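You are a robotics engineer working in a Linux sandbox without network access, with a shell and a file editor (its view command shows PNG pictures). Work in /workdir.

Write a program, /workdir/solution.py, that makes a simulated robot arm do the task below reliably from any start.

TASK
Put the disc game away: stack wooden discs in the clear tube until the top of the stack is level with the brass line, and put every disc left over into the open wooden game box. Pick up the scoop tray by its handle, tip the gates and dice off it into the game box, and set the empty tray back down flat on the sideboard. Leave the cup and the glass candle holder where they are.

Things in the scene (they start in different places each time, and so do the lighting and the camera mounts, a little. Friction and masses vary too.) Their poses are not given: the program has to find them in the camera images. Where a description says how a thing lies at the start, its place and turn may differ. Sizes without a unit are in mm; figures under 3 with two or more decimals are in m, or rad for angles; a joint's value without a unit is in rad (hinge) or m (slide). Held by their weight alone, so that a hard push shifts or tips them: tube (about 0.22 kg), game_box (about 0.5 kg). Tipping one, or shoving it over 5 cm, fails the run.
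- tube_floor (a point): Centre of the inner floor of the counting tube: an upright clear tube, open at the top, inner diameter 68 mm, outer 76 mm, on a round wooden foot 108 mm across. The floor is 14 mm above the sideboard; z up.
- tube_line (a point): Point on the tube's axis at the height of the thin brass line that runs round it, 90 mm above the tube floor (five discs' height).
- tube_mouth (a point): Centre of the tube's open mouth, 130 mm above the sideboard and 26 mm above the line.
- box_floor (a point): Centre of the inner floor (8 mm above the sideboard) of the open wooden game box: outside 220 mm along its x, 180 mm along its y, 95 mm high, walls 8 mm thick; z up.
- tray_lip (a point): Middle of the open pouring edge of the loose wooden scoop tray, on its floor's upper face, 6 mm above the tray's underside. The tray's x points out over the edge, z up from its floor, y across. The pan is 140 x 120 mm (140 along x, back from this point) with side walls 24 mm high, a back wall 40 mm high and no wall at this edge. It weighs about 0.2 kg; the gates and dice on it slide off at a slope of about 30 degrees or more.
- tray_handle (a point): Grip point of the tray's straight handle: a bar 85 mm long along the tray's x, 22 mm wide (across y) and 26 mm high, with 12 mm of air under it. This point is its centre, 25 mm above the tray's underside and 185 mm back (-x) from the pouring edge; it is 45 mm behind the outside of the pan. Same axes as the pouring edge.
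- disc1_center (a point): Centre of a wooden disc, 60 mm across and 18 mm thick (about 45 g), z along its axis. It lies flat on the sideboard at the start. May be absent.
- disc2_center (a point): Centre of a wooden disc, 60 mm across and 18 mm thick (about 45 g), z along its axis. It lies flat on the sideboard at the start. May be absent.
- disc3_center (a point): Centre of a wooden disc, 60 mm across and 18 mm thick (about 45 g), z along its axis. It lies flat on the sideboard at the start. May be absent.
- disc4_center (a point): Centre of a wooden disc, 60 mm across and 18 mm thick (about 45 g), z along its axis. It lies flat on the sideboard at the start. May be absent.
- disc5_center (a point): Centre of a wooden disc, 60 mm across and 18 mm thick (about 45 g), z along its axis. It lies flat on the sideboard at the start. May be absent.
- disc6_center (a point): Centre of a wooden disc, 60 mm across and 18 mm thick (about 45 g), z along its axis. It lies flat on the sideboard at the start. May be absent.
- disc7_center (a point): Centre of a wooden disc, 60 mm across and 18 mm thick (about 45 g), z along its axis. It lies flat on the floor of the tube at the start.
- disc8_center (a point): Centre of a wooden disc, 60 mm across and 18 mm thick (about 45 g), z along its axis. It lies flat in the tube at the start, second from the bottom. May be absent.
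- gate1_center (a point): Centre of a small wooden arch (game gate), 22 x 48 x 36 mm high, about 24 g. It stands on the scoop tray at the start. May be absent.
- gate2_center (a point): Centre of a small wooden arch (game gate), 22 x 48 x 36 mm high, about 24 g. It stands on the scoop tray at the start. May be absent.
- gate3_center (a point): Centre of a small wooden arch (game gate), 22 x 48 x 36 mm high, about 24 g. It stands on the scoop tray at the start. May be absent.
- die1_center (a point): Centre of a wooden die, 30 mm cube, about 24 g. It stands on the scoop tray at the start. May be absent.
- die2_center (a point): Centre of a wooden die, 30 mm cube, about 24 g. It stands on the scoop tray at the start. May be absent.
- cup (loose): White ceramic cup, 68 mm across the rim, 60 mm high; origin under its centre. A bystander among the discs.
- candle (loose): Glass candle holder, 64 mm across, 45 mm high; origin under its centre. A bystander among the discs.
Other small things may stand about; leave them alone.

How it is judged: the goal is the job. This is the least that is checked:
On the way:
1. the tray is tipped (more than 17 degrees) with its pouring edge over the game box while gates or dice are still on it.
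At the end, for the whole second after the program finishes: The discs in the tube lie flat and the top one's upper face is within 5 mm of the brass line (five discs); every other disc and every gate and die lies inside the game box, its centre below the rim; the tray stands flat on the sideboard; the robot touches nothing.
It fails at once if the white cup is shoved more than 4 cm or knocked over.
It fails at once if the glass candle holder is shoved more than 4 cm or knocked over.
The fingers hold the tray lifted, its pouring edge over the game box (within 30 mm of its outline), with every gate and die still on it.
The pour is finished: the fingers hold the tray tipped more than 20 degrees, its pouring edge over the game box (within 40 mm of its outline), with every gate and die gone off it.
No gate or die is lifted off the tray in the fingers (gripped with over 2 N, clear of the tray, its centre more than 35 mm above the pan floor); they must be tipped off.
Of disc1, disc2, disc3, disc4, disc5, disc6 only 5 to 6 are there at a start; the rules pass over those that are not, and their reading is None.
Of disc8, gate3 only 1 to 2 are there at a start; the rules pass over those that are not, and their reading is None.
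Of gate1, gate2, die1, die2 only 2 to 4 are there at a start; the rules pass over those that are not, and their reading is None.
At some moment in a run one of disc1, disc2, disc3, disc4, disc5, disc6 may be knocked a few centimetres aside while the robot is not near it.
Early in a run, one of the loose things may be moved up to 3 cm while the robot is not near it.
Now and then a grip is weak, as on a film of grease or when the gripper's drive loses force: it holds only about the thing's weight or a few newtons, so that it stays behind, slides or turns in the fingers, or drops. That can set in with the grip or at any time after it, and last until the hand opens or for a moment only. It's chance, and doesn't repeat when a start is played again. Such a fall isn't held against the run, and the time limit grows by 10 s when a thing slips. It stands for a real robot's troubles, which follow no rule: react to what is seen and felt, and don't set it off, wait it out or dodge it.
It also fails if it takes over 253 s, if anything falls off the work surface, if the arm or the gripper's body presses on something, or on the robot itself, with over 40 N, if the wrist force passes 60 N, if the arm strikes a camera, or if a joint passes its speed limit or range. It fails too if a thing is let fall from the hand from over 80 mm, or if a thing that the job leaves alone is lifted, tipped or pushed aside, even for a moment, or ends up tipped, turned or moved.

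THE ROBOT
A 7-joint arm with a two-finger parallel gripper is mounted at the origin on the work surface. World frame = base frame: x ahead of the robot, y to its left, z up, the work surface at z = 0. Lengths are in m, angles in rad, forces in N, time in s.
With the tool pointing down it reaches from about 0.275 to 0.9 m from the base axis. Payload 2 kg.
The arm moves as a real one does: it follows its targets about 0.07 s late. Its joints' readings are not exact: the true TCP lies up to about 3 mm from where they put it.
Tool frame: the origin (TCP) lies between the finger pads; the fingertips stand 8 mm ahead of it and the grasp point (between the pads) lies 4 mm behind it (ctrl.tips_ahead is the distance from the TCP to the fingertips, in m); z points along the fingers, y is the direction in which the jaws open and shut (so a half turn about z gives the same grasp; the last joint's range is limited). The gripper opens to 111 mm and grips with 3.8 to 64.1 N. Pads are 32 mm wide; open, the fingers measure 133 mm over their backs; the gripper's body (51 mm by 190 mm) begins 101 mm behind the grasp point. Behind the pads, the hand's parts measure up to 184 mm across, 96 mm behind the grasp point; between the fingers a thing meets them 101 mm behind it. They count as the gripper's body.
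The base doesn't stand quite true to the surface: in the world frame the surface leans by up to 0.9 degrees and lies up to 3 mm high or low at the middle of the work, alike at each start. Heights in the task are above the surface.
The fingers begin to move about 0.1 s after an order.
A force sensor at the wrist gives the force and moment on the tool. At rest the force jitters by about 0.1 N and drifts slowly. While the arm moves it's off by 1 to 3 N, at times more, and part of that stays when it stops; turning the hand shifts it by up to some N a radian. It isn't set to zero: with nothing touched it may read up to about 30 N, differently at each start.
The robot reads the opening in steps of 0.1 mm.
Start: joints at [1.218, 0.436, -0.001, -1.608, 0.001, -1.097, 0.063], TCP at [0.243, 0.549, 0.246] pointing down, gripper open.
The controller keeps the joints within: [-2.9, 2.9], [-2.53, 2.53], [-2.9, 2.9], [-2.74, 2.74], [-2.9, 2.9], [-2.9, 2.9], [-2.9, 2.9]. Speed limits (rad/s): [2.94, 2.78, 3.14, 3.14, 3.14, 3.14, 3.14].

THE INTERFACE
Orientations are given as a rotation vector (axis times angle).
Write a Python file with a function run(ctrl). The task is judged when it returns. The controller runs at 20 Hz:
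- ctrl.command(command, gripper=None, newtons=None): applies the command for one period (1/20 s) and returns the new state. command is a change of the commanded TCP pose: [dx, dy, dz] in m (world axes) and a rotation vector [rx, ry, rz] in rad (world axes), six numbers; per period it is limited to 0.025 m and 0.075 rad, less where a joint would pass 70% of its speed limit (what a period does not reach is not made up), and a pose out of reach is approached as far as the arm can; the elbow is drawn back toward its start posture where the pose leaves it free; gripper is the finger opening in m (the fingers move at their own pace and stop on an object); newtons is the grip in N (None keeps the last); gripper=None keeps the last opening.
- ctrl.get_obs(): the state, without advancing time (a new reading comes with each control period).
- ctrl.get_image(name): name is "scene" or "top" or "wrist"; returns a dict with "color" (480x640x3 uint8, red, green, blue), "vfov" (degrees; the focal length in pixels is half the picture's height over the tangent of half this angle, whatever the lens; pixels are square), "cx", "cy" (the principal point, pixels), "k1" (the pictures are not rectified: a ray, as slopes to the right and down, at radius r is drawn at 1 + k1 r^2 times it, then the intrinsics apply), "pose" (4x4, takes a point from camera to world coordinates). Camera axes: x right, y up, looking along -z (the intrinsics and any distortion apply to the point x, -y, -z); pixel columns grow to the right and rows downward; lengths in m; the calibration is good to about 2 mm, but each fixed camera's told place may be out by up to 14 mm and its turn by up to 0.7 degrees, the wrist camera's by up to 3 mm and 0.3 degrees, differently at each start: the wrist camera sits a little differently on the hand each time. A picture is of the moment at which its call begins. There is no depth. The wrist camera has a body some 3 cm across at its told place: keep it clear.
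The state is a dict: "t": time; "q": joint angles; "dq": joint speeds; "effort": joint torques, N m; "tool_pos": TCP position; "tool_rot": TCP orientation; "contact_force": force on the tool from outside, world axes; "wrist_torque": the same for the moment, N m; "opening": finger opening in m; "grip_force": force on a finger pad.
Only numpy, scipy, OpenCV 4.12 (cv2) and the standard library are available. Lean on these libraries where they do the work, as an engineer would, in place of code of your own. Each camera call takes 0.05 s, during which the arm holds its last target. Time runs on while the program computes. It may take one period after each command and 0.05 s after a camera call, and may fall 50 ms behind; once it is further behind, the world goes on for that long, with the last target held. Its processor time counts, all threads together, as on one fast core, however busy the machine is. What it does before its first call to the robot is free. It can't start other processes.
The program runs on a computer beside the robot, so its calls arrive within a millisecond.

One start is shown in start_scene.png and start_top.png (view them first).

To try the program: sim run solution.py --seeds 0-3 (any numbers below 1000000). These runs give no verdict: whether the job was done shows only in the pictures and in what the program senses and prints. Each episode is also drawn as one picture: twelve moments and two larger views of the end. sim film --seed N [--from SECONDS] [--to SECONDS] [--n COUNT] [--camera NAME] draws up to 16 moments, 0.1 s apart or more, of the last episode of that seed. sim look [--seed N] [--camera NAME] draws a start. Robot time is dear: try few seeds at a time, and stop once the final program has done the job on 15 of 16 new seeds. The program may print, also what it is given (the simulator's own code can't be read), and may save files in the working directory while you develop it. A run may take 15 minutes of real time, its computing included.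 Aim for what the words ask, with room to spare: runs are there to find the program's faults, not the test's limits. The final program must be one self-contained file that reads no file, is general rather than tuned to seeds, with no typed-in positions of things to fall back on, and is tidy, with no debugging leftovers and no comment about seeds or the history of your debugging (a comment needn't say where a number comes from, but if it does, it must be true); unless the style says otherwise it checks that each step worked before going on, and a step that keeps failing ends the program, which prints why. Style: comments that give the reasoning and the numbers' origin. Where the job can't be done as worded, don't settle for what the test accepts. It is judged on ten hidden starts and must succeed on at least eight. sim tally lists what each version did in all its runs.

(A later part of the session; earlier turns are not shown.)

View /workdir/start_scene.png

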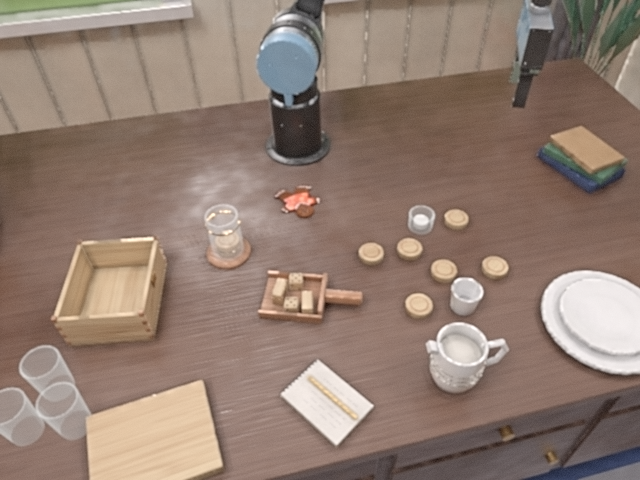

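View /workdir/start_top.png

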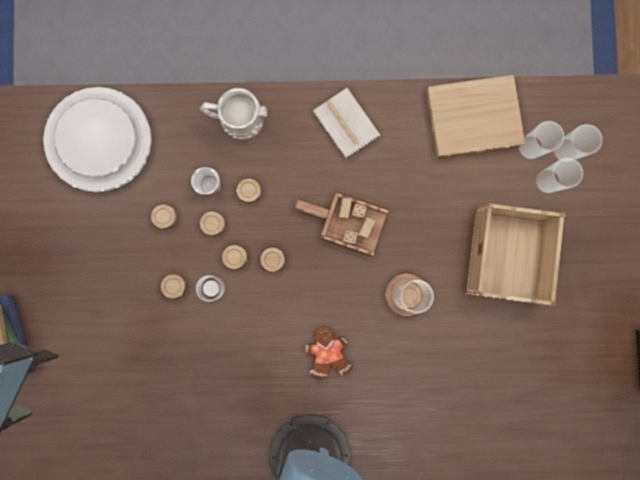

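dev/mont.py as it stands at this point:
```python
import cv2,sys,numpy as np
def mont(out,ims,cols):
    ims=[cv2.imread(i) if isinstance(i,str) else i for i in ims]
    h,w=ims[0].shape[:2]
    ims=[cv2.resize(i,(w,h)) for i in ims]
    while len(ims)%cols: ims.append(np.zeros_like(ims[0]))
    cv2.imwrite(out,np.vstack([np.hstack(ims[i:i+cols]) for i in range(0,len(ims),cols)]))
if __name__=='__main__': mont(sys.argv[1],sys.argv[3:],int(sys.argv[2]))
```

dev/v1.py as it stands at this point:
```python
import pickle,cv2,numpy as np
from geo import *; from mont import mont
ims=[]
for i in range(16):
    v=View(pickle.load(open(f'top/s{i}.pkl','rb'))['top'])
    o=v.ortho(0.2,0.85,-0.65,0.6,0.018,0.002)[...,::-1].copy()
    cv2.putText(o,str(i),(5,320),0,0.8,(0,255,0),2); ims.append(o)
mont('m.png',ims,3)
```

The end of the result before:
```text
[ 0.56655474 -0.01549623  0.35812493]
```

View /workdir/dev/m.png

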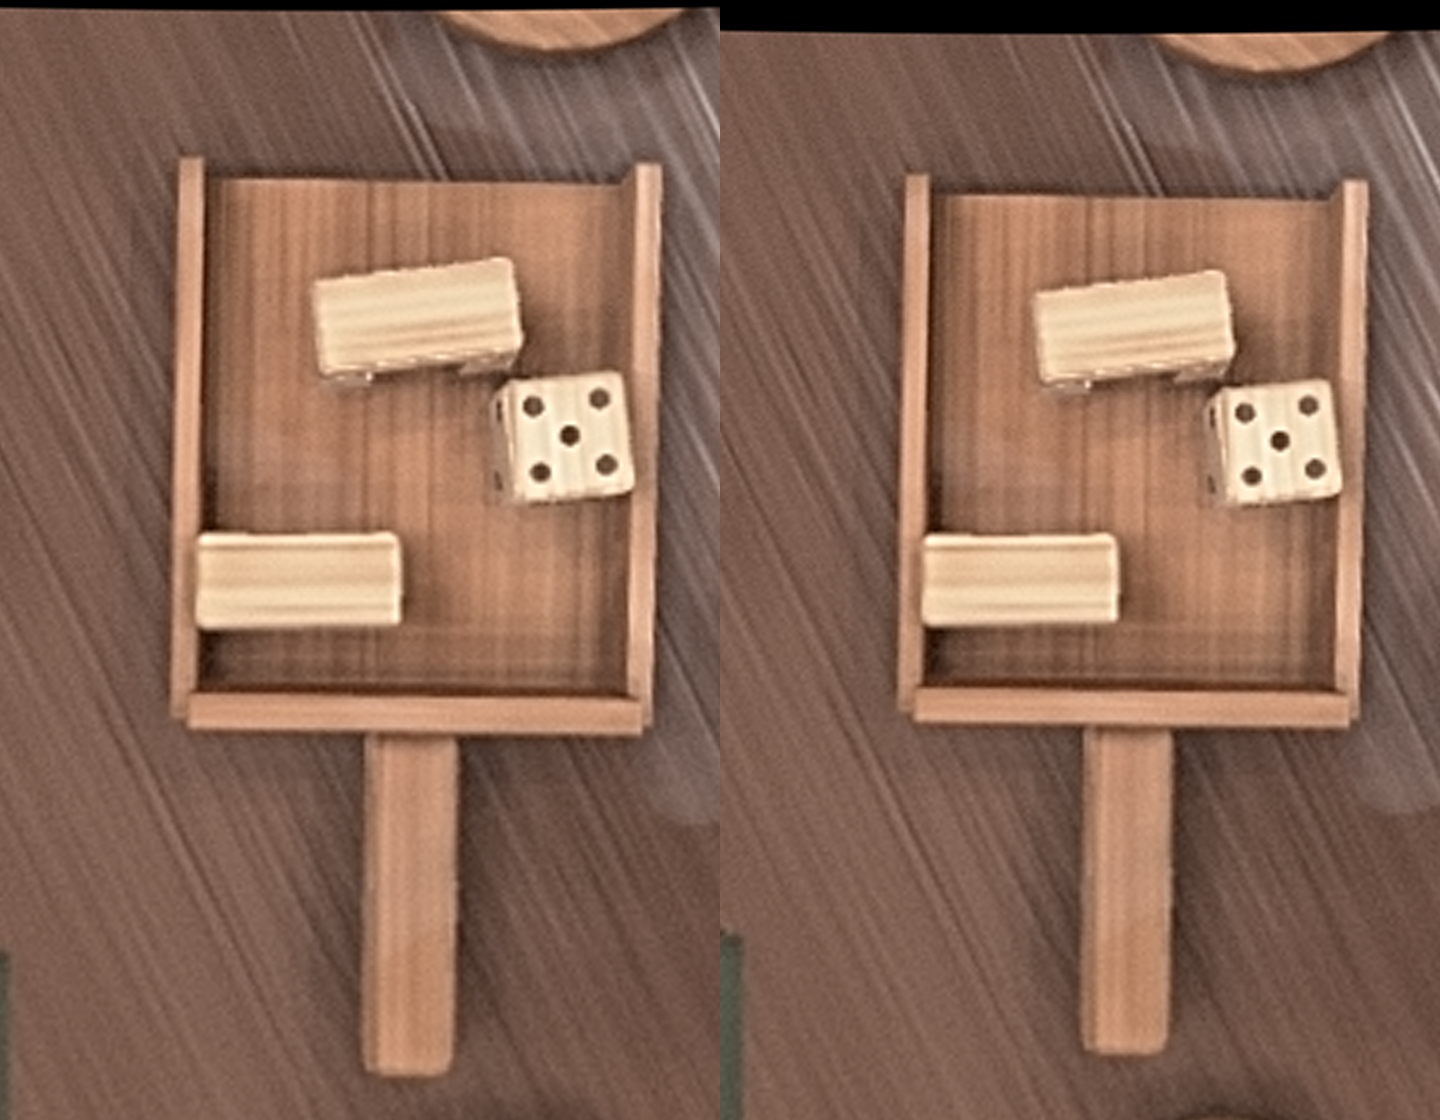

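```bash
cd /workdir/dev; cat > p1_head.py <<'E'
"""Put the disc game away: fill the tube to its line, box the spare discs, empty the tray into the box.

The top camera finds things roughly; the wrist camera then fits their known shapes to a fraction of a
millimetre; heights that matter are found by touch. Lengths are in m, and sizes are those of the task
description unless a comment says otherwise.
"""
import itertools

import cv2
import numpy as np
from scipy import ndimage
from scipy.optimize import least_squares
from scipy.spatial.transform import Rotation

cv2.setNumThreads(1)

DISC_R, DISC_H = 0.030, 0.018
RING_R = 0.01975                 # the dark ring on a disc's face, measured in wrist pictures
TUBE_FLOOR, TUBE_TOP, TUBE_R, FOOT_R = 0.014, 0.130, 0.038, 0.054
FULL_STACK = 5
BOX_X, BOX_Y, BOX_TOP, BOX_WALL = 0.110, 0.090, 0.095, 0.008      # x and y are half sizes; the floor is a wall thick
PAN_L, PAN_Y, HANDLE_Y, HANDLE_END = 0.140, 0.060, 0.011, 0.2275  # tray frame: origin under the pouring edge
CUP_TOP = 0.060                  # the tallest bystander
TIPS = 0.008                     # fingertips ahead of the TCP
PAD_X, FINGER_T = 0.016, 0.011   # half a pad's width; a finger's thickness
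NEAR, FAR = 0.28, 0.86           # reach with the tool down, with a little to spare
WORK_AREA = (0.15, 0.95, -0.75, 0.75)    # x and y limits of the map made from the top camera
UP = np.array([0.0, 0.0, 1.0])


class Failure(Exception):
    """A step kept failing, or it isn't safe to go on."""


def wrap(angle):
    return (angle + np.pi) % (2 * np.pi) - np.pi


def heading(yaw):
    return np.array([np.cos(yaw), np.sin(yaw), 0.0])


def at(xy, z):
    return np.array([xy[0], xy[1], z])


def apart(a, b):
    """Horizontal distance."""
    return float(np.hypot(a[0] - b[0], a[1] - b[1]))


def bearing(p):
    return float(np.arctan2(p[1], p[0]))


def tool_down(yaw, lean=0.0):
    """Tool x (the camera's side) along yaw; a positive lean swings the fingertips toward that side."""
    return Rotation.from_euler("ZXY", [yaw, np.pi, lean])


def hand_boxes(opening):
    """Two fingers and the body as (low, high) corners in the tool frame."""
    inner, outer = opening / 2, opening / 2 + FINGER_T
    return [((-PAD_X, inner, -0.100), (PAD_X, outer, TIPS)),
            ((-PAD_X, -outer, -0.100), (PAD_X, -inner, TIPS)),
            ((-0.026, -0.095, -0.150), (0.026, 0.095, -0.100))]


E
cat > p2_vis.py <<'E'
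# ---------------------------------------------------------------------------------------------- vision

class View:
    """One picture with its camera model. Given the robot's state, it masks out the hand."""

    def __init__(self, image, state=None, shift=(0.0, 0.0, 0.0)):
        self.rgb = image["color"]
        self.focal = self.rgb.shape[0] / 2 / np.tan(np.radians(image["vfov"]) / 2)
        self.centre = np.array([image["cx"], image["cy"]])
        self.k1 = image["k1"]
        pose = np.asarray(image["pose"])
        self.axes = pose[:3, :3] * [1, -1, -1]
        self.origin = pose[:3, 3] + shift
        # In log brightness an edge is as strong in shadow as in full light.
        self.level = np.log(self.rgb[..., :2].astype(np.float32).mean(2) + 8)
        self.clear = np.zeros(self.level.shape, np.uint8)
        self.clear[2:-2, 2:-2] = 1
        if state is not None:
            self.tool_pos, self.tool_rot = np.array(state["tool_pos"]), Rotation.from_rotvec(state["tool_rot"])
            for low, high in hand_boxes(state["opening"]):
                corners = np.array(list(itertools.product(*zip(np.subtract(low, 0.003), np.add(high, 0.003)))))
                pixels = self.project(self.tool_pos + self.tool_rot.apply(corners), lens=False)
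                cv2.fillConvexPoly(self.clear, cv2.convexHull(pixels.astype(np.int32)), 0)

    def project(self, points, lens=True):
        local = (points - self.origin) @ self.axes
        slope = local[..., :2] / local[..., 2:]
        if lens:
            slope = slope * (1 + self.k1 * np.minimum((slope ** 2).sum(-1, keepdims=True), 3.0))
        return self.centre + self.focal * slope

    def sample(self, picture, points):
        """Values of a picture at a 2-D array of world points."""
        return cv2.remap(picture, self.project(points).astype(np.float32), None, cv2.INTER_LINEAR,
                         borderMode=cv2.BORDER_REPLICATE)


def plan_grid(area, z, step):
    """World points of a horizontal plane: rows run along x, columns along y."""
    x, y = np.meshgrid(np.arange(area[0], area[1], step), np.arange(area[2], area[3], step), indexing="ij")
    return np.dstack([x, y, np.full_like(x, z)])


def around(p, half):
    return p[0] - half, p[0] + half, p[1] - half, p[1] + half


def edge_field(view, grid):
    """Brightness gradient along the grid's rows and columns, saturated so that all clear edges count alike."""
    level = cv2.GaussianBlur(view.sample(view.level, grid), (0, 0), 0.8)
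    du, dv = np.gradient(level)
    scale = view.sample(view.clear, grid) / (np.hypot(du, dv) + 0.04)
    return du * scale, dv * scale


def circle_score(view, grid, radius):
    """For each grid point, how well it centres a circle that is bright inside (at most 1)."""
    step = grid[1, 0, 0] - grid[0, 0, 0]
    n = int(radius / step) + 3
    u, v = np.mgrid[-n:n + 1, -n:n + 1].astype(np.float32)
    r = np.hypot(u, v) + 1e-6
    band = np.exp(-0.5 * ((r - radius / step) / 0.7) ** 2)
    band /= band.sum()
    du, dv = edge_field(view, grid)
    return -(cv2.filter2D(du, -1, band * u / r, borderType=cv2.BORDER_CONSTANT)
             + cv2.filter2D(dv, -1, band * v / r, borderType=cv2.BORDER_CONSTANT))


def find_discs(view, area):
    """Centres of the top faces of discs lying on the sideboard."""
    step = 0.002
    grid = plan_grid(area, DISC_H, step)
    score = circle_score(view, grid, DISC_R)
    colour = cv2.blur(view.sample(view.rgb, grid).astype(np.float32), (15, 15))
    warmth = (colour[..., 0] - colour[..., 2]) / colour.sum(2).clip(1)      # wood, as against china and glass
    peaks = (score == ndimage.maximum_filter(score, 25)) & (score > 0.5) & (warmth > 0.07)
    return list(grid[peaks])


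def find_tube(view, area):
    """The tube's place (xy), from the circles of its foot and its rim."""
    step = 0.002
    foot = circle_score(view, plan_grid(area, TUBE_FLOOR - 0.003, step), FOOT_R)
    grid = plan_grid(area, TUBE_TOP, step)
    # A fixed camera's pose error moves the two circles against each other by up to a grid step.
    score = foot + ndimage.maximum_filter(circle_score(view, grid, TUBE_R), 3)
    best = np.unravel_index(score.argmax(), score.shape)
    return grid[best][:2], float(score[best]) / 2


# Outlines are straight edges (x0, y0, x1, y1, z), running anticlockwise so the bright thing is to their left.
BOX_EDGES = [(-BOX_X, -BOX_Y, BOX_X, -BOX_Y, BOX_TOP), (BOX_X, -BOX_Y, BOX_X, BOX_Y, BOX_TOP),
             (BOX_X, BOX_Y, -BOX_X, BOX_Y, BOX_TOP), (-BOX_X, BOX_Y, -BOX_X, -BOX_Y, BOX_TOP)]
TRAY_EDGES = [(-PAN_L, -PAN_Y, 0, -PAN_Y, 0.024), (0, PAN_Y, -PAN_L, PAN_Y, 0.024),
              (0, -0.052, 0, 0.052, 0.006),
              (-PAN_L, 0.056, -PAN_L, HANDLE_Y, 0.040), (-PAN_L, -HANDLE_Y, -PAN_L, -0.056, 0.040),
              (-HANDLE_END, -HANDLE_Y, -PAN_L, -HANDLE_Y, 0.038), (-PAN_L, HANDLE_Y, -HANDLE_END, HANDLE_Y, 0.038),
              (-HANDLE_END, HANDLE_Y, -HANDLE_END, -HANDLE_Y, 0.038)]


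def outline(edges, spacing=0.004):
    """Points along the edges and their outward normals."""
    points, normals = [], []
    for x0, y0, x1, y1, z in edges:
        start, run = np.array([x0, y0, z]), np.array([x1 - x0, y1 - y0, 0.0])
        length = np.linalg.norm(run)
        for s in np.arange(spacing / 2, length, spacing):
            points.append(start + run * s / length)
            normals.append(np.cross(run, UP) / length)
    return np.array(points), np.array(normals)


def find_outline(view, edges, area, yaws):
    """Best (x, y, yaw) of an outline whose origin is within the area and within reach, and its score."""
    step = 0.003
    points, normals = outline(edges, 0.008)
    pad = int(np.linalg.norm(points[:, :2], axis=1).max() / step) + 2
    wide = np.add(area, np.array([-1, 1, -1, 1]) * pad * step)
    fields = {z: edge_field(view, plan_grid(wide, z, step)) for z in set(points[:, 2])}
    grid = plan_grid(wide, 0.0, step)[pad:-pad, pad:-pad]
    rows, cols = grid.shape[:2]
    reachable = np.linalg.norm(grid, axis=2) < FAR
    best = (-np.inf, None)
    for yaw in yaws:
        turn = Rotation.from_euler("z", yaw)
        cells = np.rint(turn.apply(points)[:, :2] / step).astype(int) + pad
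        score = np.zeros((rows, cols), np.float32)
        for (i, j), z, normal in zip(cells, points[:, 2], turn.apply(normals)):
            for field, share in zip(fields[z], normal[:2]):
                score = cv2.scaleAdd(field[i:i + rows, j:j + cols], -share / len(points), score)
        _, top, _, (j, i) = cv2.minMaxLoc(score * reachable)
        if top > best[0]:
            best = (top, np.array([*grid[i, j, :2], yaw]))
    return best[1], best[0]


def fit_shape(view, model, start, spans, line=False, stiffness=0.0):
    """Fit model(parameters) -> (points, outward normals) to bright-inside edges, or to a dark line.

    Each pass searches +-span along the normals. stiffness (pixels per unit) ties parameters that the picture
    hardly fixes to their start. Returns the parameters and the share of visible points that lie on the fit.
    """
    params = np.array(start, float)
    for span in spans:
        points, normals = model(params)
        step = 0.00025
        offsets = np.arange(-span - 0.002, span + 0.002, step)
        probes = points[:, None] + offsets[None, :, None] * normals[:, None]
        profile = view.sample(view.level, probes)
        if line:
            response = ndimage.gaussian_filter1d(profile, 4, axis=1, order=2) * 16
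        else:
            response = -ndimage.gaussian_filter1d(profile, 2.5, axis=1, order=1) * 2.5
        response[:, np.abs(offsets) > span] = 0
        peak = response.argmax(1)
        index = np.arange(len(points))
        visible = view.sample(view.clear, probes).all(1)
        use = visible & (response[index, peak] > 0.012)
        if use.sum() < 12:
            return params, 0.0
        target = view.project(probes[index, peak])[use]
        along = (view.project(points + 0.001 * np.cross(normals, face_of(normals))) - view.project(points))[use]
        across = along[:, ::-1] * [1, -1] / np.linalg.norm(along, axis=1, keepdims=True)

        def misses(p):
            return ((view.project(model(p)[0][use]) - target) * across).sum(1)

        params = least_squares(lambda p: np.r_[misses(p), stiffness * (p - start)], params, loss="cauchy",
                               f_scale=max(0.4, 250 * span), x_scale="jac", max_nfev=15).x
    return params, float((np.abs(misses(params)) < 0.9).sum() / max(visible.sum(), len(points) / 2))


def face_of(normals):
    """The unit vector square to a flat shape's normals."""
    return np.linalg.svd(normals, full_matrices=False)[2][2]


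def circle_model(radius, turn=Rotation.identity()):
    """Parameters: centre, and optionally a small tilt about the x and y axes of `turn`."""
    angle = np.linspace(0, 2 * np.pi, 120, endpoint=False)
    spokes = np.c_[np.cos(angle), np.sin(angle), 0 * angle]

    def model(p):
        normals = (turn * Rotation.from_rotvec([*p[3:], 0]) if len(p) > 3 else turn).apply(spokes)
        return p[:3] + radius * normals, normals
    return model


def fit_outline(view, edges, pose, z=0.0):
    """Refine (x, y, yaw) of a thing standing on the sideboard at about height z."""
    points, normals = outline(edges)

    def model(p):
        turn = Rotation.from_euler("z", p[2])
        return turn.apply(points) + [p[0], p[1], p[3]], turn.apply(normals)
    params, support = fit_shape(view, model, [*pose, z], (0.005, 0.003, 0.0015), stiffness=np.array([0, 0, 0, 300]))
    return params[:3], support


def fit_disc(view, guess, turn=Rotation.identity()):
    """Centre of a disc's top face; its distance comes from the apparent size of its ring."""
    return fit_shape(view, circle_model(RING_R, turn), guess, (0.005, 0.002, 0.0012), line=True)


def fit_rim(view, guess):
    """Centre of the tube's mouth."""
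    return fit_shape(view, circle_model(TUBE_R), guess, (0.003, 0.002, 0.0012))


def count_stack(view, mouth):
    """Number of discs in the tube, and the top face's height error against that number. None if unclear."""
    floor = mouth[2] - TUBE_TOP + TUBE_FLOOR
    fits = [fit_disc(view, at(mouth, floor + n * DISC_H)) for n in (1, 3, 5)]
    face, support = max(fits, key=lambda fit: fit[1])
    height = (face[2] - floor) / DISC_H
    if support < 0.6:
        return None, 0.0
    return int(round(height)), (height - round(height)) * DISC_H


E
cat p1_head.py p2_vis.py > vis.py
cat > t1.py <<'E'
import pickle,time;from mont import *;from vis import *
np.set_printoptions(precision=4,suppress=True,linewidth=200)
ims=[]
def draw(o,v,P,c):
    for u in v.project(P): cv2.circle(o,tuple(np.rint(u).astype(int)),0,c,-1)
for i in range(16):
    v=View(pickle.load(open(f'top/s{i}.pkl','rb'))['top']);o=v.rgb[...,::-1].copy()
    t=time.process_time()
    d=find_discs(v,WORK_AREA);t1=time.process_time();tu,ts=find_tube(v,WORK_AREA);t2=time.process_time()
    b,bs=find_outline(v,BOX_EDGES,WORK_AREA,np.radians(np.arange(-90,90,3)));t3=time.process_time()
    tr,trs=find_outline(v,TRAY_EDGES,WORK_AREA,np.radians(np.arange(-180,180,4)));t4=time.process_time()
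    g=plan_grid(WORK_AREA,DISC_H,.002);sc=circle_score(v,g,DISC_R);pk=np.sort(sc[(sc==ndimage.maximum_filter(sc,25))])[::-1][:11]
    print(i,len(d),pk.round(2),tu,round(ts,2),b,round(bs,2),tr,round(trs,2),np.diff([t,t1,t2,t3,t4]).round(2))
    for p in d: draw(o,v,circle_model(.03)(p)[0],(0,255,0))
    draw(o,v,circle_model(.038)(at(tu,.13))[0],(255,0,0))
    for E,p in((BOX_EDGES,b),(TRAY_EDGES,tr)): draw(o,v,Rotation.from_euler('z',p[2]).apply(outline(E)[0])+at(p,0),(0,0,255))
    ims.append(o[60:400])
mont('m.png',ims,3)
s,l=pickle.load(open('w/e1.pkl','rb'))
for n in ('discs','disc','f60','tray','tube1','tube3'):
    v=View(*s[n])
    for d in find_discs(v,around(v.origin,.3)): print(n,d,*fit_disc(v,d))
for n in ('tube1','tube2','tube3'):
    v=View(*s[n]);t=time.process_time();tu,ts=find_tube(v,around([.44,-.164],.1));m,su=fit_rim(v,at(tu,.13));print(n,tu,ts,m,su,count_stack(v,m),time.process_time()-t)
v=View(*s['box']);b,bs=find_outline(v,BOX_EDGES,around([.52,-.39],.05),np.radians(np.arange(-10,20,2)));print(b,bs,fit_outline(v,BOX_EDGES,b))
for n in ('tray','tube1','tube2'):
  v=View(*s[n]);b,bs=find_outline(v,TRAY_EDGES,around([.52,-.1],.05),-2+np.radians(np.arange(-10,10,2)));print(b,bs,fit_outline(v,TRAY_EDGES,b))
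E
python3 t1.py
```

View /workdir/dev/m.png

```text
0 6 [0.84 0.84 0.84 0.83 0.83 0.83 0.46 0.44 0.44 0.4  0.39] [ 0.438 -0.166] 0.65 [ 0.516  -0.381   0.1047] 0.77 [ 0.513  -0.099  -2.0246] 0.78 [0.46 0.5  0.49 0.74]
1 7 [0.84 0.83 0.83 0.83 0.82 0.82 0.63 0.47 0.46 0.43 0.42] [ 0.408 -0.084] 0.65 [ 0.429  -0.369   0.1571] 0.73 [ 0.63   -0.201  -1.2566] 0.71 [0.24 0.29 0.39 0.7 ]
2 5 [0.83 0.83 0.83 0.82 0.81 0.42 0.41 0.4  0.38 0.37 0.37] [ 0.524 -0.204] 0.6 [ 0.498  -0.471  -0.1571] 0.72 [ 0.663  -0.132  -1.4661] 0.65 [0.17 0.28 0.42 0.65]
3 7 [0.83 0.83 0.83 0.82 0.82 0.81 0.56 0.46 0.44 0.41 0.4 ] [ 0.418 -0.164] 0.64 [ 0.588  -0.312  -0.0524] 0.75 [ 0.609  -0.105  -1.2566] 0.66 [0.17 0.27 0.45 0.71]
4 6 [0.82 0.81 0.81 0.81 0.8  0.54 0.47 0.43 0.43 0.43 0.42] [0.44  0.016] 0.65 [ 0.432  -0.387   0.0524] 0.78 [ 0.606  -0.201  -1.1868] 0.75 [0.18 0.27 0.43 0.69]
5 7 [0.84 0.84 0.84 0.83 0.83 0.83 0.66 0.43 0.42 0.41 0.41] [0.484 0.004] 0.57 [ 0.525  -0.447  -0.2094] 0.74 [ 0.471  -0.264  -2.0944] 0.78 [0.17 0.28 0.42 0.68]
6 6 [0.82 0.81 0.81 0.8  0.8  0.64 0.46 0.45 0.43 0.42 0.42] [ 0.494 -0.254] 0.56 [ 0.546  -0.453   0.1047] 0.75 [ 0.597  -0.159  -1.3265] 0.72 [0.17 0.27 0.43 0.7 ]
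7 7 [0.84 0.84 0.83 0.83 0.83 0.82 0.55 0.45 0.43 0.42 0.4 ] [ 0.4  -0.17] 0.64 [ 0.459  -0.426   0.1047] 0.8 [ 0.606  -0.279  -1.4661] 0.71 [0.18 0.28 0.41 0.67]
8 6 [0.84 0.83 0.83 0.83 0.82 0.65 0.46 0.43 0.41 0.41 0.4 ] [ 0.428 -0.02 ] 0.6 [ 0.576  -0.42   -0.0524] 0.79 [ 0.546  -0.252  -1.6755] 0.68 [0.17 0.28 0.41 0.69]
9 5 [0.83 0.82 0.82 0.82 0.82 0.43 0.43 0.42 0.42 0.41 0.4 ] [ 0.402 -0.192] 0.59 [ 0.546  -0.441   0.1571] 0.74 [ 0.693  -0.093  -1.4661] 0.78 [0.19 0.28 0.42 0.67]
10 7 [0.83 0.82 0.81 0.81 0.81 0.8  0.6  0.45 0.4  0.4  0.39] [0.464 0.024] 0.61 [ 0.528  -0.456  -0.0524] 0.8 [ 0.531  -0.258  -1.8151] 0.75 [0.17 0.27 0.41 0.69]
11 6 [0.82 0.82 0.82 0.82 0.81 0.67 0.49 0.42 0.4  0.39 0.39] [ 0.422 -0.048] 0.63 [ 0.51   -0.309   0.1047] 0.78 [ 0.678  -0.144  -1.4661] 0.7 [0.19 0.28 0.41 0.66]
12 7 [0.82 0.81 0.81 0.81 0.81 0.8  0.63 0.44 0.43 0.4  0.39] [0.428 0.02 ] 0.42 [ 0.528  -0.285   0.1047] 0.64 [ 0.624  -0.09   -1.5359] 0.68 [0.17 0.27 0.44 0.66]
13 7 [0.82 0.82 0.81 0.8  0.8  0.8  0.61 0.44 0.43 0.42 0.4 ] [ 0.414 -0.158] 0.6 [ 0.513  -0.417  -0.2094] 0.75 [ 0.63   -0.282  -1.6057] 0.71 [0.18 0.27 0.42 0.69]
14 7 [0.83 0.83 0.82 0.82 0.82 0.8  0.64 0.47 0.46 0.45 0.45] [0.462 0.002] 0.46 [ 0.453  -0.387  -0.1571] 0.77 [ 0.669 -0.099 -1.117] 0.78 [0.27 0.28 0.43 0.65]
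15 7 [0.83 0.82 0.81 0.81 0.81 0.81 0.53 0.43 0.43 0.42 0.39] [ 0.45  -0.122] 0.59 [ 0.522  -0.348  -0.0524] 0.77 [ 0.621 -0.057 -1.117] 0.73 [0.17 0.27 0.42 0.71]
discs [0.4666 0.1804 0.018 ] [0.4636 0.1775 0.0107] 1.0
discs [0.5366 0.2484 0.018 ] [0.5366 0.2478 0.0092] 1.0
discs [0.5366 0.3424 0.018 ] [0.5366 0.3449 0.0077] 1.0
discs [0.6006 0.1704 0.018 ] [0.6011 0.1682 0.0116] 1.0
discs [0.6346 0.2984 0.018 ] [0.6367 0.3006 0.0075] 1.0
disc [0.6369 0.2957 0.018 ] [0.6357 0.2963 0.0113] 1.0
f60 [0.6389 0.2957 0.018 ] [0.6352 0.296  0.0116] 1.0
tray [0.4506 0.0665 0.018 ] [0.4475 0.0682 0.0134] 1.0
tube1 [ 0.4295 -0.1656  0.018 ] [ 0.4329 -0.1656  0.0505] 1.0
tube1 [0.4455 0.0644 0.018 ] [0.4455 0.0682 0.0143] 1.0
tube3 [0.446  0.0655 0.018 ] [0.4467 0.0682 0.0151] 1.0
tube1 [ 0.432 -0.164] 0.6363239288330078 [ 0.4327 -0.164   0.1329] 0.9583333333333334 (2, np.float64(-0.0026971844215742864)) 0.06375975399999945
tube2 [ 0.432 -0.166] 0.537521481513977 [ 0.4321 -0.1649  0.1316] 0.6666666666666666 (2, np.float64(-0.0004067794703705427)) 0.07055308199999999
tube3 [ 0.432 -0.164] 0.625159740447998 [ 0.4326 -0.1638  0.132 ] 0.975 (2, np.float64(-0.000875437814030834)) 0.0659849329999993
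[ 0.512  -0.38    0.1047] 0.7318928837776184 (array([ 0.5124, -0.3797,  0.107 ]), 0.9555555555555556)
[ 0.509 -0.099 -2.   ] 0.786444365978241 (array([ 0.5059, -0.0978, -2.0188]), 0.9520958083832335)
[ 0.503 -0.102 -2.   ] 0.7741461992263794 (array([ 0.5019, -0.101 , -2.0175]), 0.9454545454545454)
[ 0.503 -0.102 -2.   ] 0.7524838447570801 (array([ 0.5019, -0.1018, -2.0212]), 0.8622754491017964)
```

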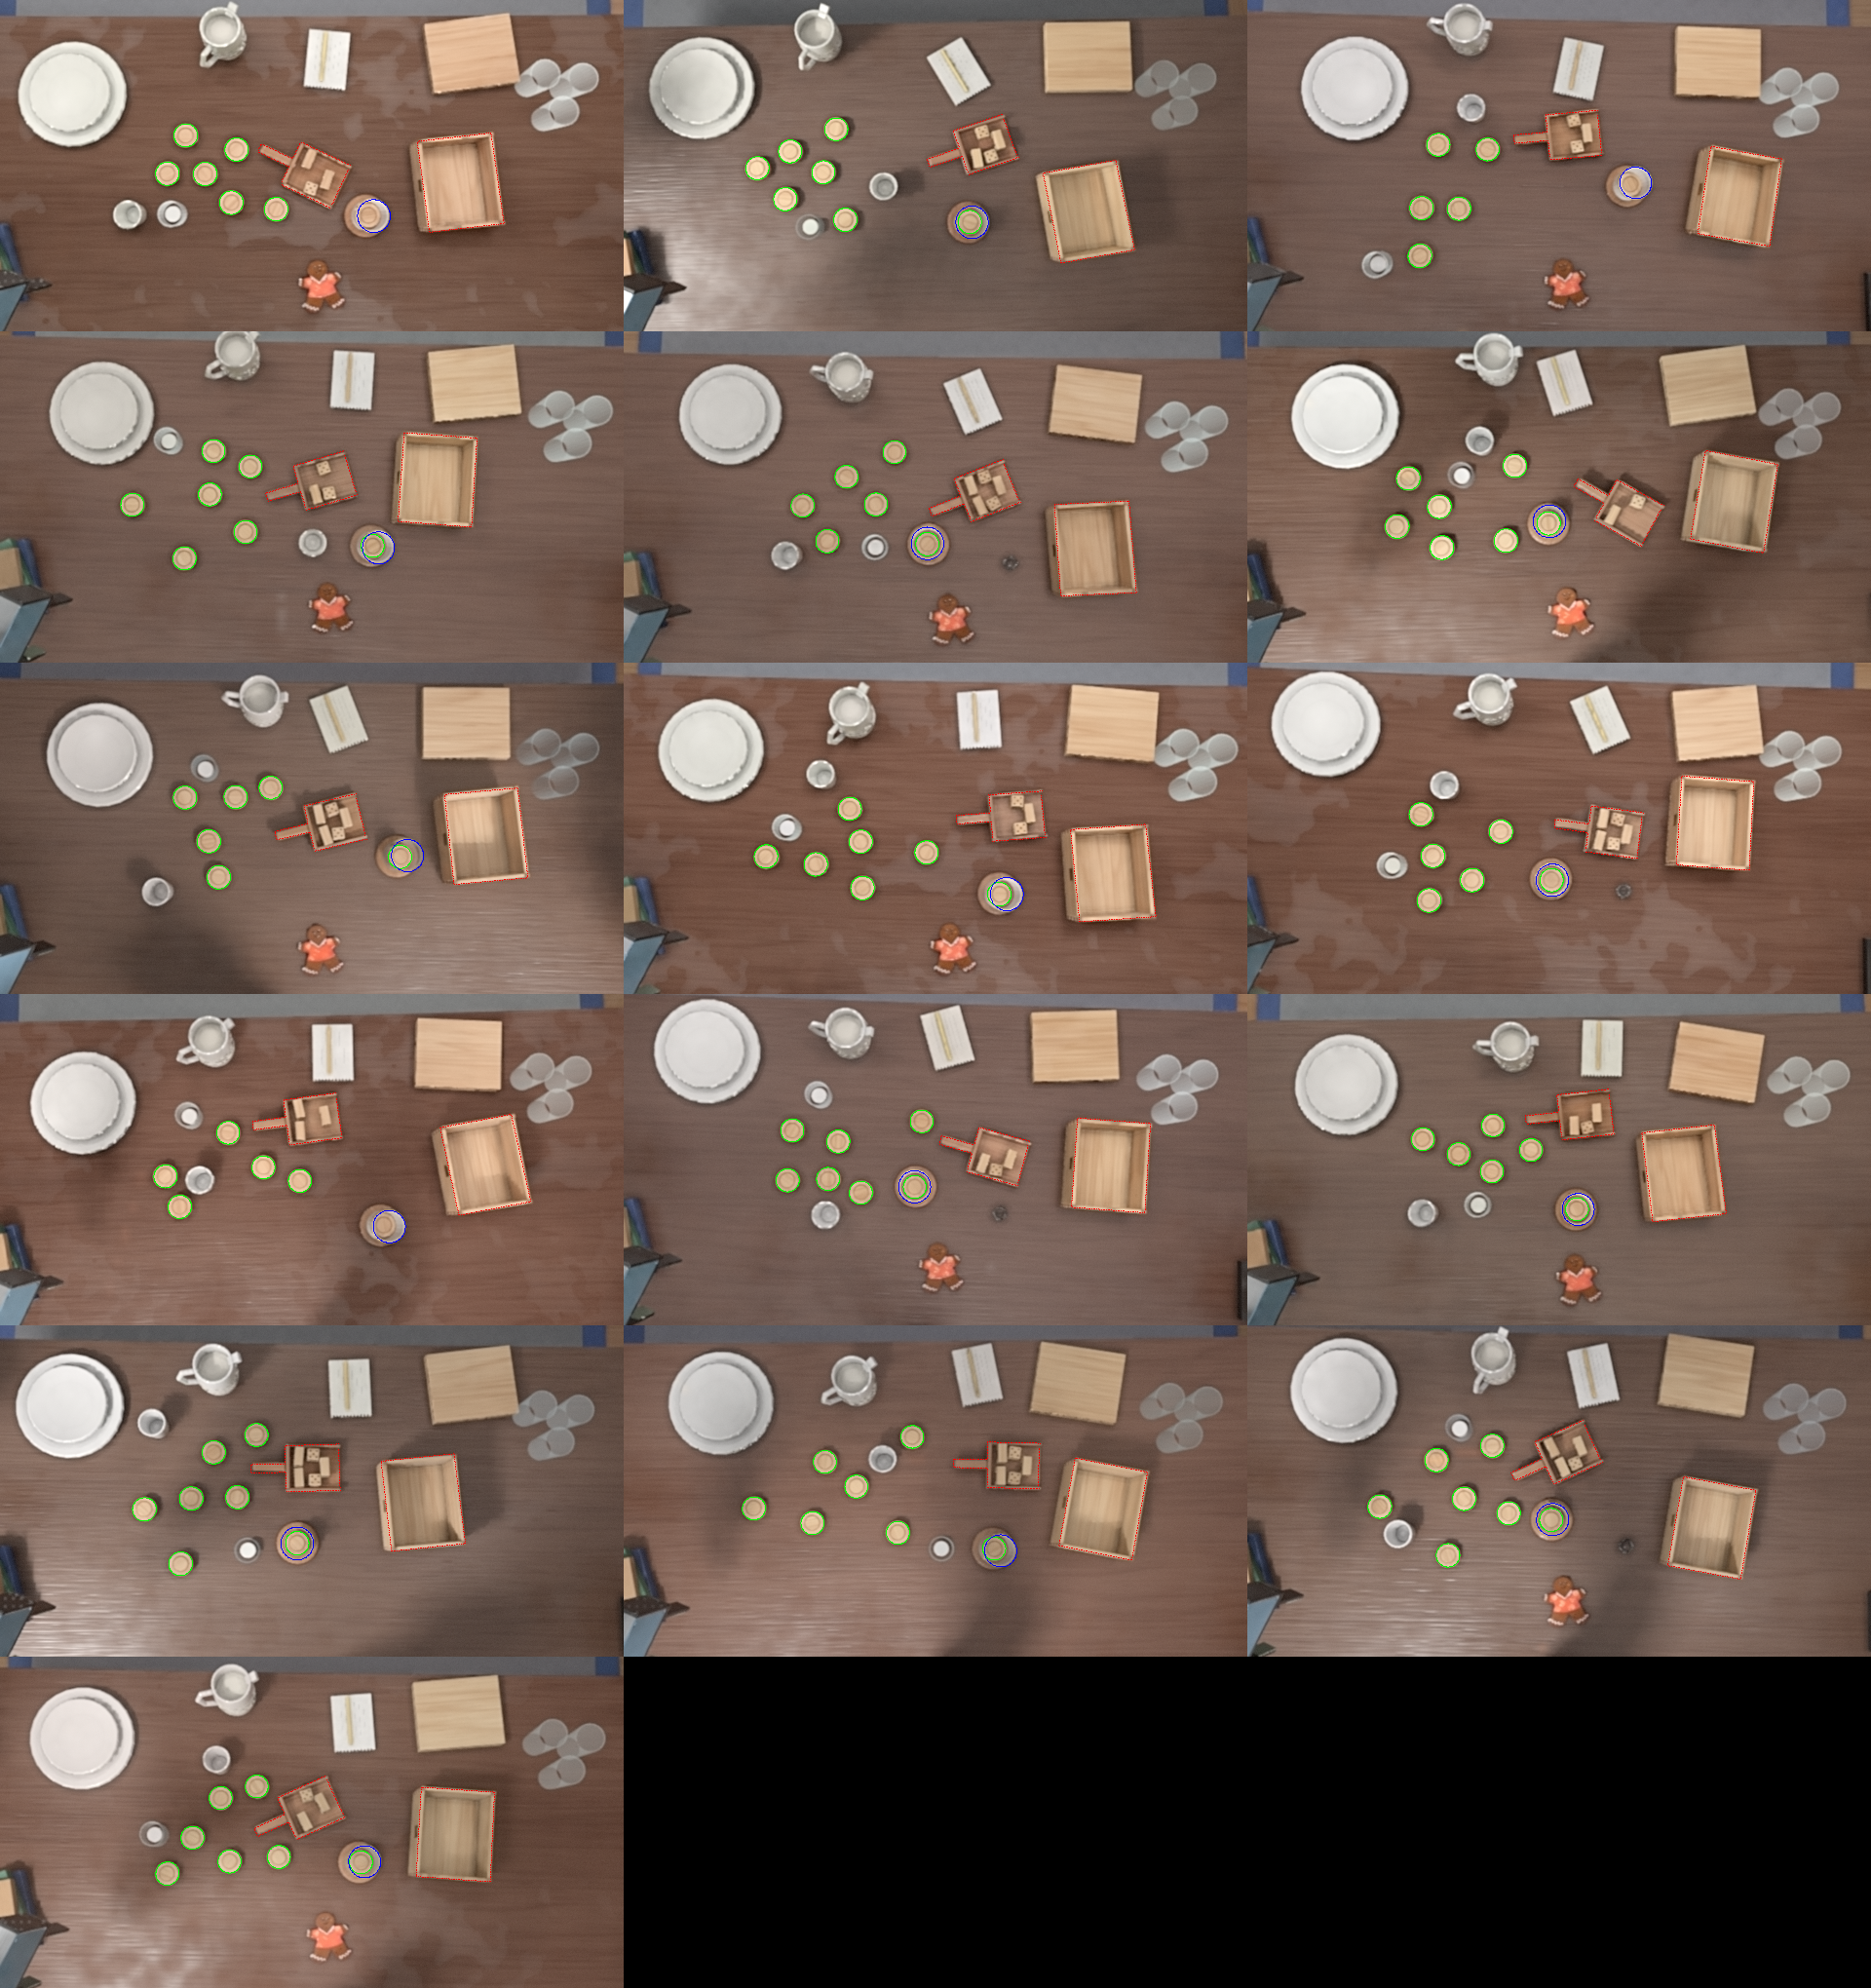

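```bash
cd /workdir/dev; cat > p3_map.py <<'E'
# ---------------------------------------------------------------------------------------------- clearance

def in_frame(points, pose):
    """World points as seen from a thing at (x, y, yaw)."""
    x, y = points[..., 0] - pose[0], points[..., 1] - pose[1]
    cos, sin = np.cos(pose[2]), np.sin(pose[2])
    return x * cos + y * sin, y * cos - x * sin


def from_frame(local, pose):
    return at(pose, 0.0) + Rotation.from_euler("z", pose[2]).apply(local)


def on_box(points, box, margin=0.0):
    x, y = in_frame(points, box)
    return (np.abs(x) < BOX_X + margin) & (np.abs(y) < BOX_Y + margin)


def on_pan(points, tray, margin=0.0):
    x, y = in_frame(points, tray)
    return (x < margin) & (x > -PAN_L - margin) & (np.abs(y) < PAN_Y + margin)


def on_handle(points, tray, margin=0.0):
    x, y = in_frame(points, tray)
    return (x < -PAN_L) & (x > -HANDLE_END - margin) & (np.abs(y) < HANDLE_Y + margin)


class Clutter:
    """Heights of what stands on the sideboard, from the top camera, for keeping the hand clear of it."""

    STEP = 0.003

    def __init__(self, view, discs, tube, box, tray):
        self.grid = grid = plan_grid(WORK_AREA, DISC_H, self.STEP)
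        # Things stand out from the median of the 0.2 m round them; stains and shadows mostly don't.
        level = cv2.GaussianBlur(view.sample(view.level, grid), (0, 0), 0.8)
        background = cv2.medianBlur((level * 45).astype(np.uint8), 67) / 45
        found = level - background > 0.22
        known = self.near(tube, FOOT_R + 0.012) | on_box(grid, box, 0.035)
        known |= on_pan(grid, tray, 0.010) | on_handle(grid, tray, 0.010)
        for disc in discs:
            known |= self.near(disc, DISC_R + 0.009)
        found = ndimage.binary_fill_holes(ndimage.binary_opening(found & ~known))
        self.height = found * CUP_TOP
        self.height[self.near(tube, FOOT_R)] = TUBE_FLOOR
        for disc in discs:
            self.height[self.near(disc, DISC_R)] = DISC_H
        self.height[on_pan(grid, tray) | on_handle(grid, tray)] = 0.042     # a gate on the pan
        self.height[on_box(grid, box)] = BOX_TOP
        self.height[self.near(tube, TUBE_R)] = TUBE_TOP

    def near(self, p, radius):
        return np.hypot(self.grid[..., 0] - p[0], self.grid[..., 1] - p[1]) < radius

    def columns(self, p, skip):
        """Outline points of the things within 0.2 m of p, apart from the `skip` cells, up to their tops."""
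        height = np.where(self.near(p, 0.2) & ~skip, self.height, 0.0)
        edge = height > ndimage.minimum_filter(height, 3)
        tops = np.c_[self.grid[edge][:, :2], height[edge]]
        return np.vstack([tops * [1, 1, share] for share in (1.0, 0.6, 0.25)])


def clearance(points, pos, rot, opening):
    """Least distance from the hand, at this pose, to the points."""
    local = rot.inv().apply(points - pos)
    gaps = [np.linalg.norm(local - np.clip(local, low, high), axis=1) for low, high in hand_boxes(opening)]
    return float(np.min(gaps, initial=1.0))


E
cat p1_head.py p2_vis.py p3_map.py > vis.py
cat > t2.py <<'E'
import pickle,time;from mont import *;from vis import *
np.set_printoptions(precision=4,suppress=True,linewidth=200)
ims=[]
for i in range(16):
    D=pickle.load(open(f'top/s{i}.pkl','rb'));v=View(D['top'])
    tu,ts=find_tube(v,WORK_AREA);d=[p for p in find_discs(v,WORK_AREA) if apart(p,tu)>.06]
    b,bs=find_outline(v,BOX_EDGES,WORK_AREA,np.radians(np.arange(-30,30,3)))
    tr,trs=find_outline(v,TRAY_EDGES,WORK_AREA,np.radians(np.arange(-130,-50,4)))
    c=Clutter(v,d,tu,b,tr)
    o=v.sample(v.rgb,c.grid)[...,::-1].copy(); o[c.height==CUP_TOP]=(0,0,255); o[(c.height>0)&(c.height!=CUP_TOP),1]=255
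    ims.append(o[::-1,::-1])
    out=[]
    for p in d:
        pts=c.columns(p,c.near(p,.034))
        out.append(max(clearance(pts,at(p,.008),tool_down(y),.076) for y in np.arange(0,3.14,.17)))
    g=from_frame([-.168,0,.016],tr);pts=c.columns(g,on_handle(c.grid,tr,.005)|on_pan(c.grid,tr,.005)|(c.height==DISC_H))
    w=D['wrist'];T=np.array([0.2428,0.5487,0.2465]);r=Rotation.from_rotvec([-2.6329,-1.7138,0.0003]);vw=View(w)
    col=vw.level[300:400,300:340].mean(1);row=300+np.argmin(np.diff(col)[:70])
    print(i,np.round(out,3),'tray',round(clearance(pts,g,tool_down(tr[2]),.05),3),np.round(in_frame(tu,tr),3),'cam',r.inv().apply(vw.origin-T),row,vw.project(T+r.apply([.0255,0,-.105]))[1].round())
mont('m.png',ims,4)
E
python3 t2.py
```

View /workdir/dev/m.png

```text
0 [0.04  0.053 0.028 0.027 0.045 0.054] tray 0.112 [ 0.093 -0.032] cam [ 0.0689 -0.0057 -0.1878] 349 328.0
1 [0.057 0.043 0.04  0.037 0.037 0.067] tray 0.045 [-0.173 -0.178] cam [ 0.0689 -0.0057 -0.1878] 346 328.0
2 [0.045 0.058 0.045 0.039 0.059] tray 0.071 [ 0.052 -0.151] cam [ 0.0689 -0.0057 -0.1878] 348 328.0
3 [0.115 0.063 0.099 0.057 0.051 0.044] tray 0.059 [ 0.002 -0.196] cam [ 0.0689 -0.0057 -0.1878] 343 328.0
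4 [0.044 0.056 0.049 0.057 0.087] tray 0.027 [-0.259 -0.076] cam [ 0.0689 -0.0057 -0.1878] 334 328.0
5 [0.054 0.053 0.049 0.035 0.051 0.064] tray 0.016 [-0.236 -0.128] cam [ 0.0689 -0.0057 -0.1878] 331 328.0
6 [0.055 0.058 0.05  0.038 0.055] tray 1.0 [ 0.065 -0.129] cam [ 0.0689 -0.0057 -0.1878] 346 328.0
7 [0.062 0.052 0.046 0.086 0.049 0.053] tray 0.063 [-0.137 -0.195] cam [ 0.0689 -0.0057 -0.1878] 343 328.0
8 [0.046 0.059 0.034 0.076 0.043] tray 0.018 [-0.214 -0.146] cam [ 0.0689 -0.0057 -0.1878] 345 328.0
9 [0.025 0.05  0.027 0.044 0.052] tray 0.106 [ 0.057 -0.305] cam [ 0.0689 -0.0057 -0.1878] 344 328.0
10 [0.037 0.053 0.024 0.045 0.051 0.052] tray 0.037 [-0.253 -0.139] cam [ 0.0689 -0.0057 -0.1878] 344 328.0
11 [0.024 0.045 0.04  0.065 0.045] tray 0.079 [-0.113 -0.246] cam [ 0.0689 -0.0057 -0.1878] 347 328.0
12 [0.089 0.08  0.062 0.052 0.053 0.04 ] tray 0.066 [-0.11  -0.193] cam [ 0.0689 -0.0057 -0.1878] 358 328.0
13 [0.087 0.087 0.097 0.028 0.065 0.054] tray 0.082 [-0.109 -0.221] cam [ 0.0689 -0.0057 -0.1878] 345 328.0
14 [0.072 0.035 0.039 0.069 0.047 0.062] tray 0.006 [-0.188 -0.138] cam [ 0.0689 -0.0057 -0.1878] 347 328.0
15 [0.053 0.055 0.035 0.042 0.028 0.046] tray 0.112 [-0.012 -0.179] cam [ 0.0689 -0.0057 -0.1878] 343 328.0
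```

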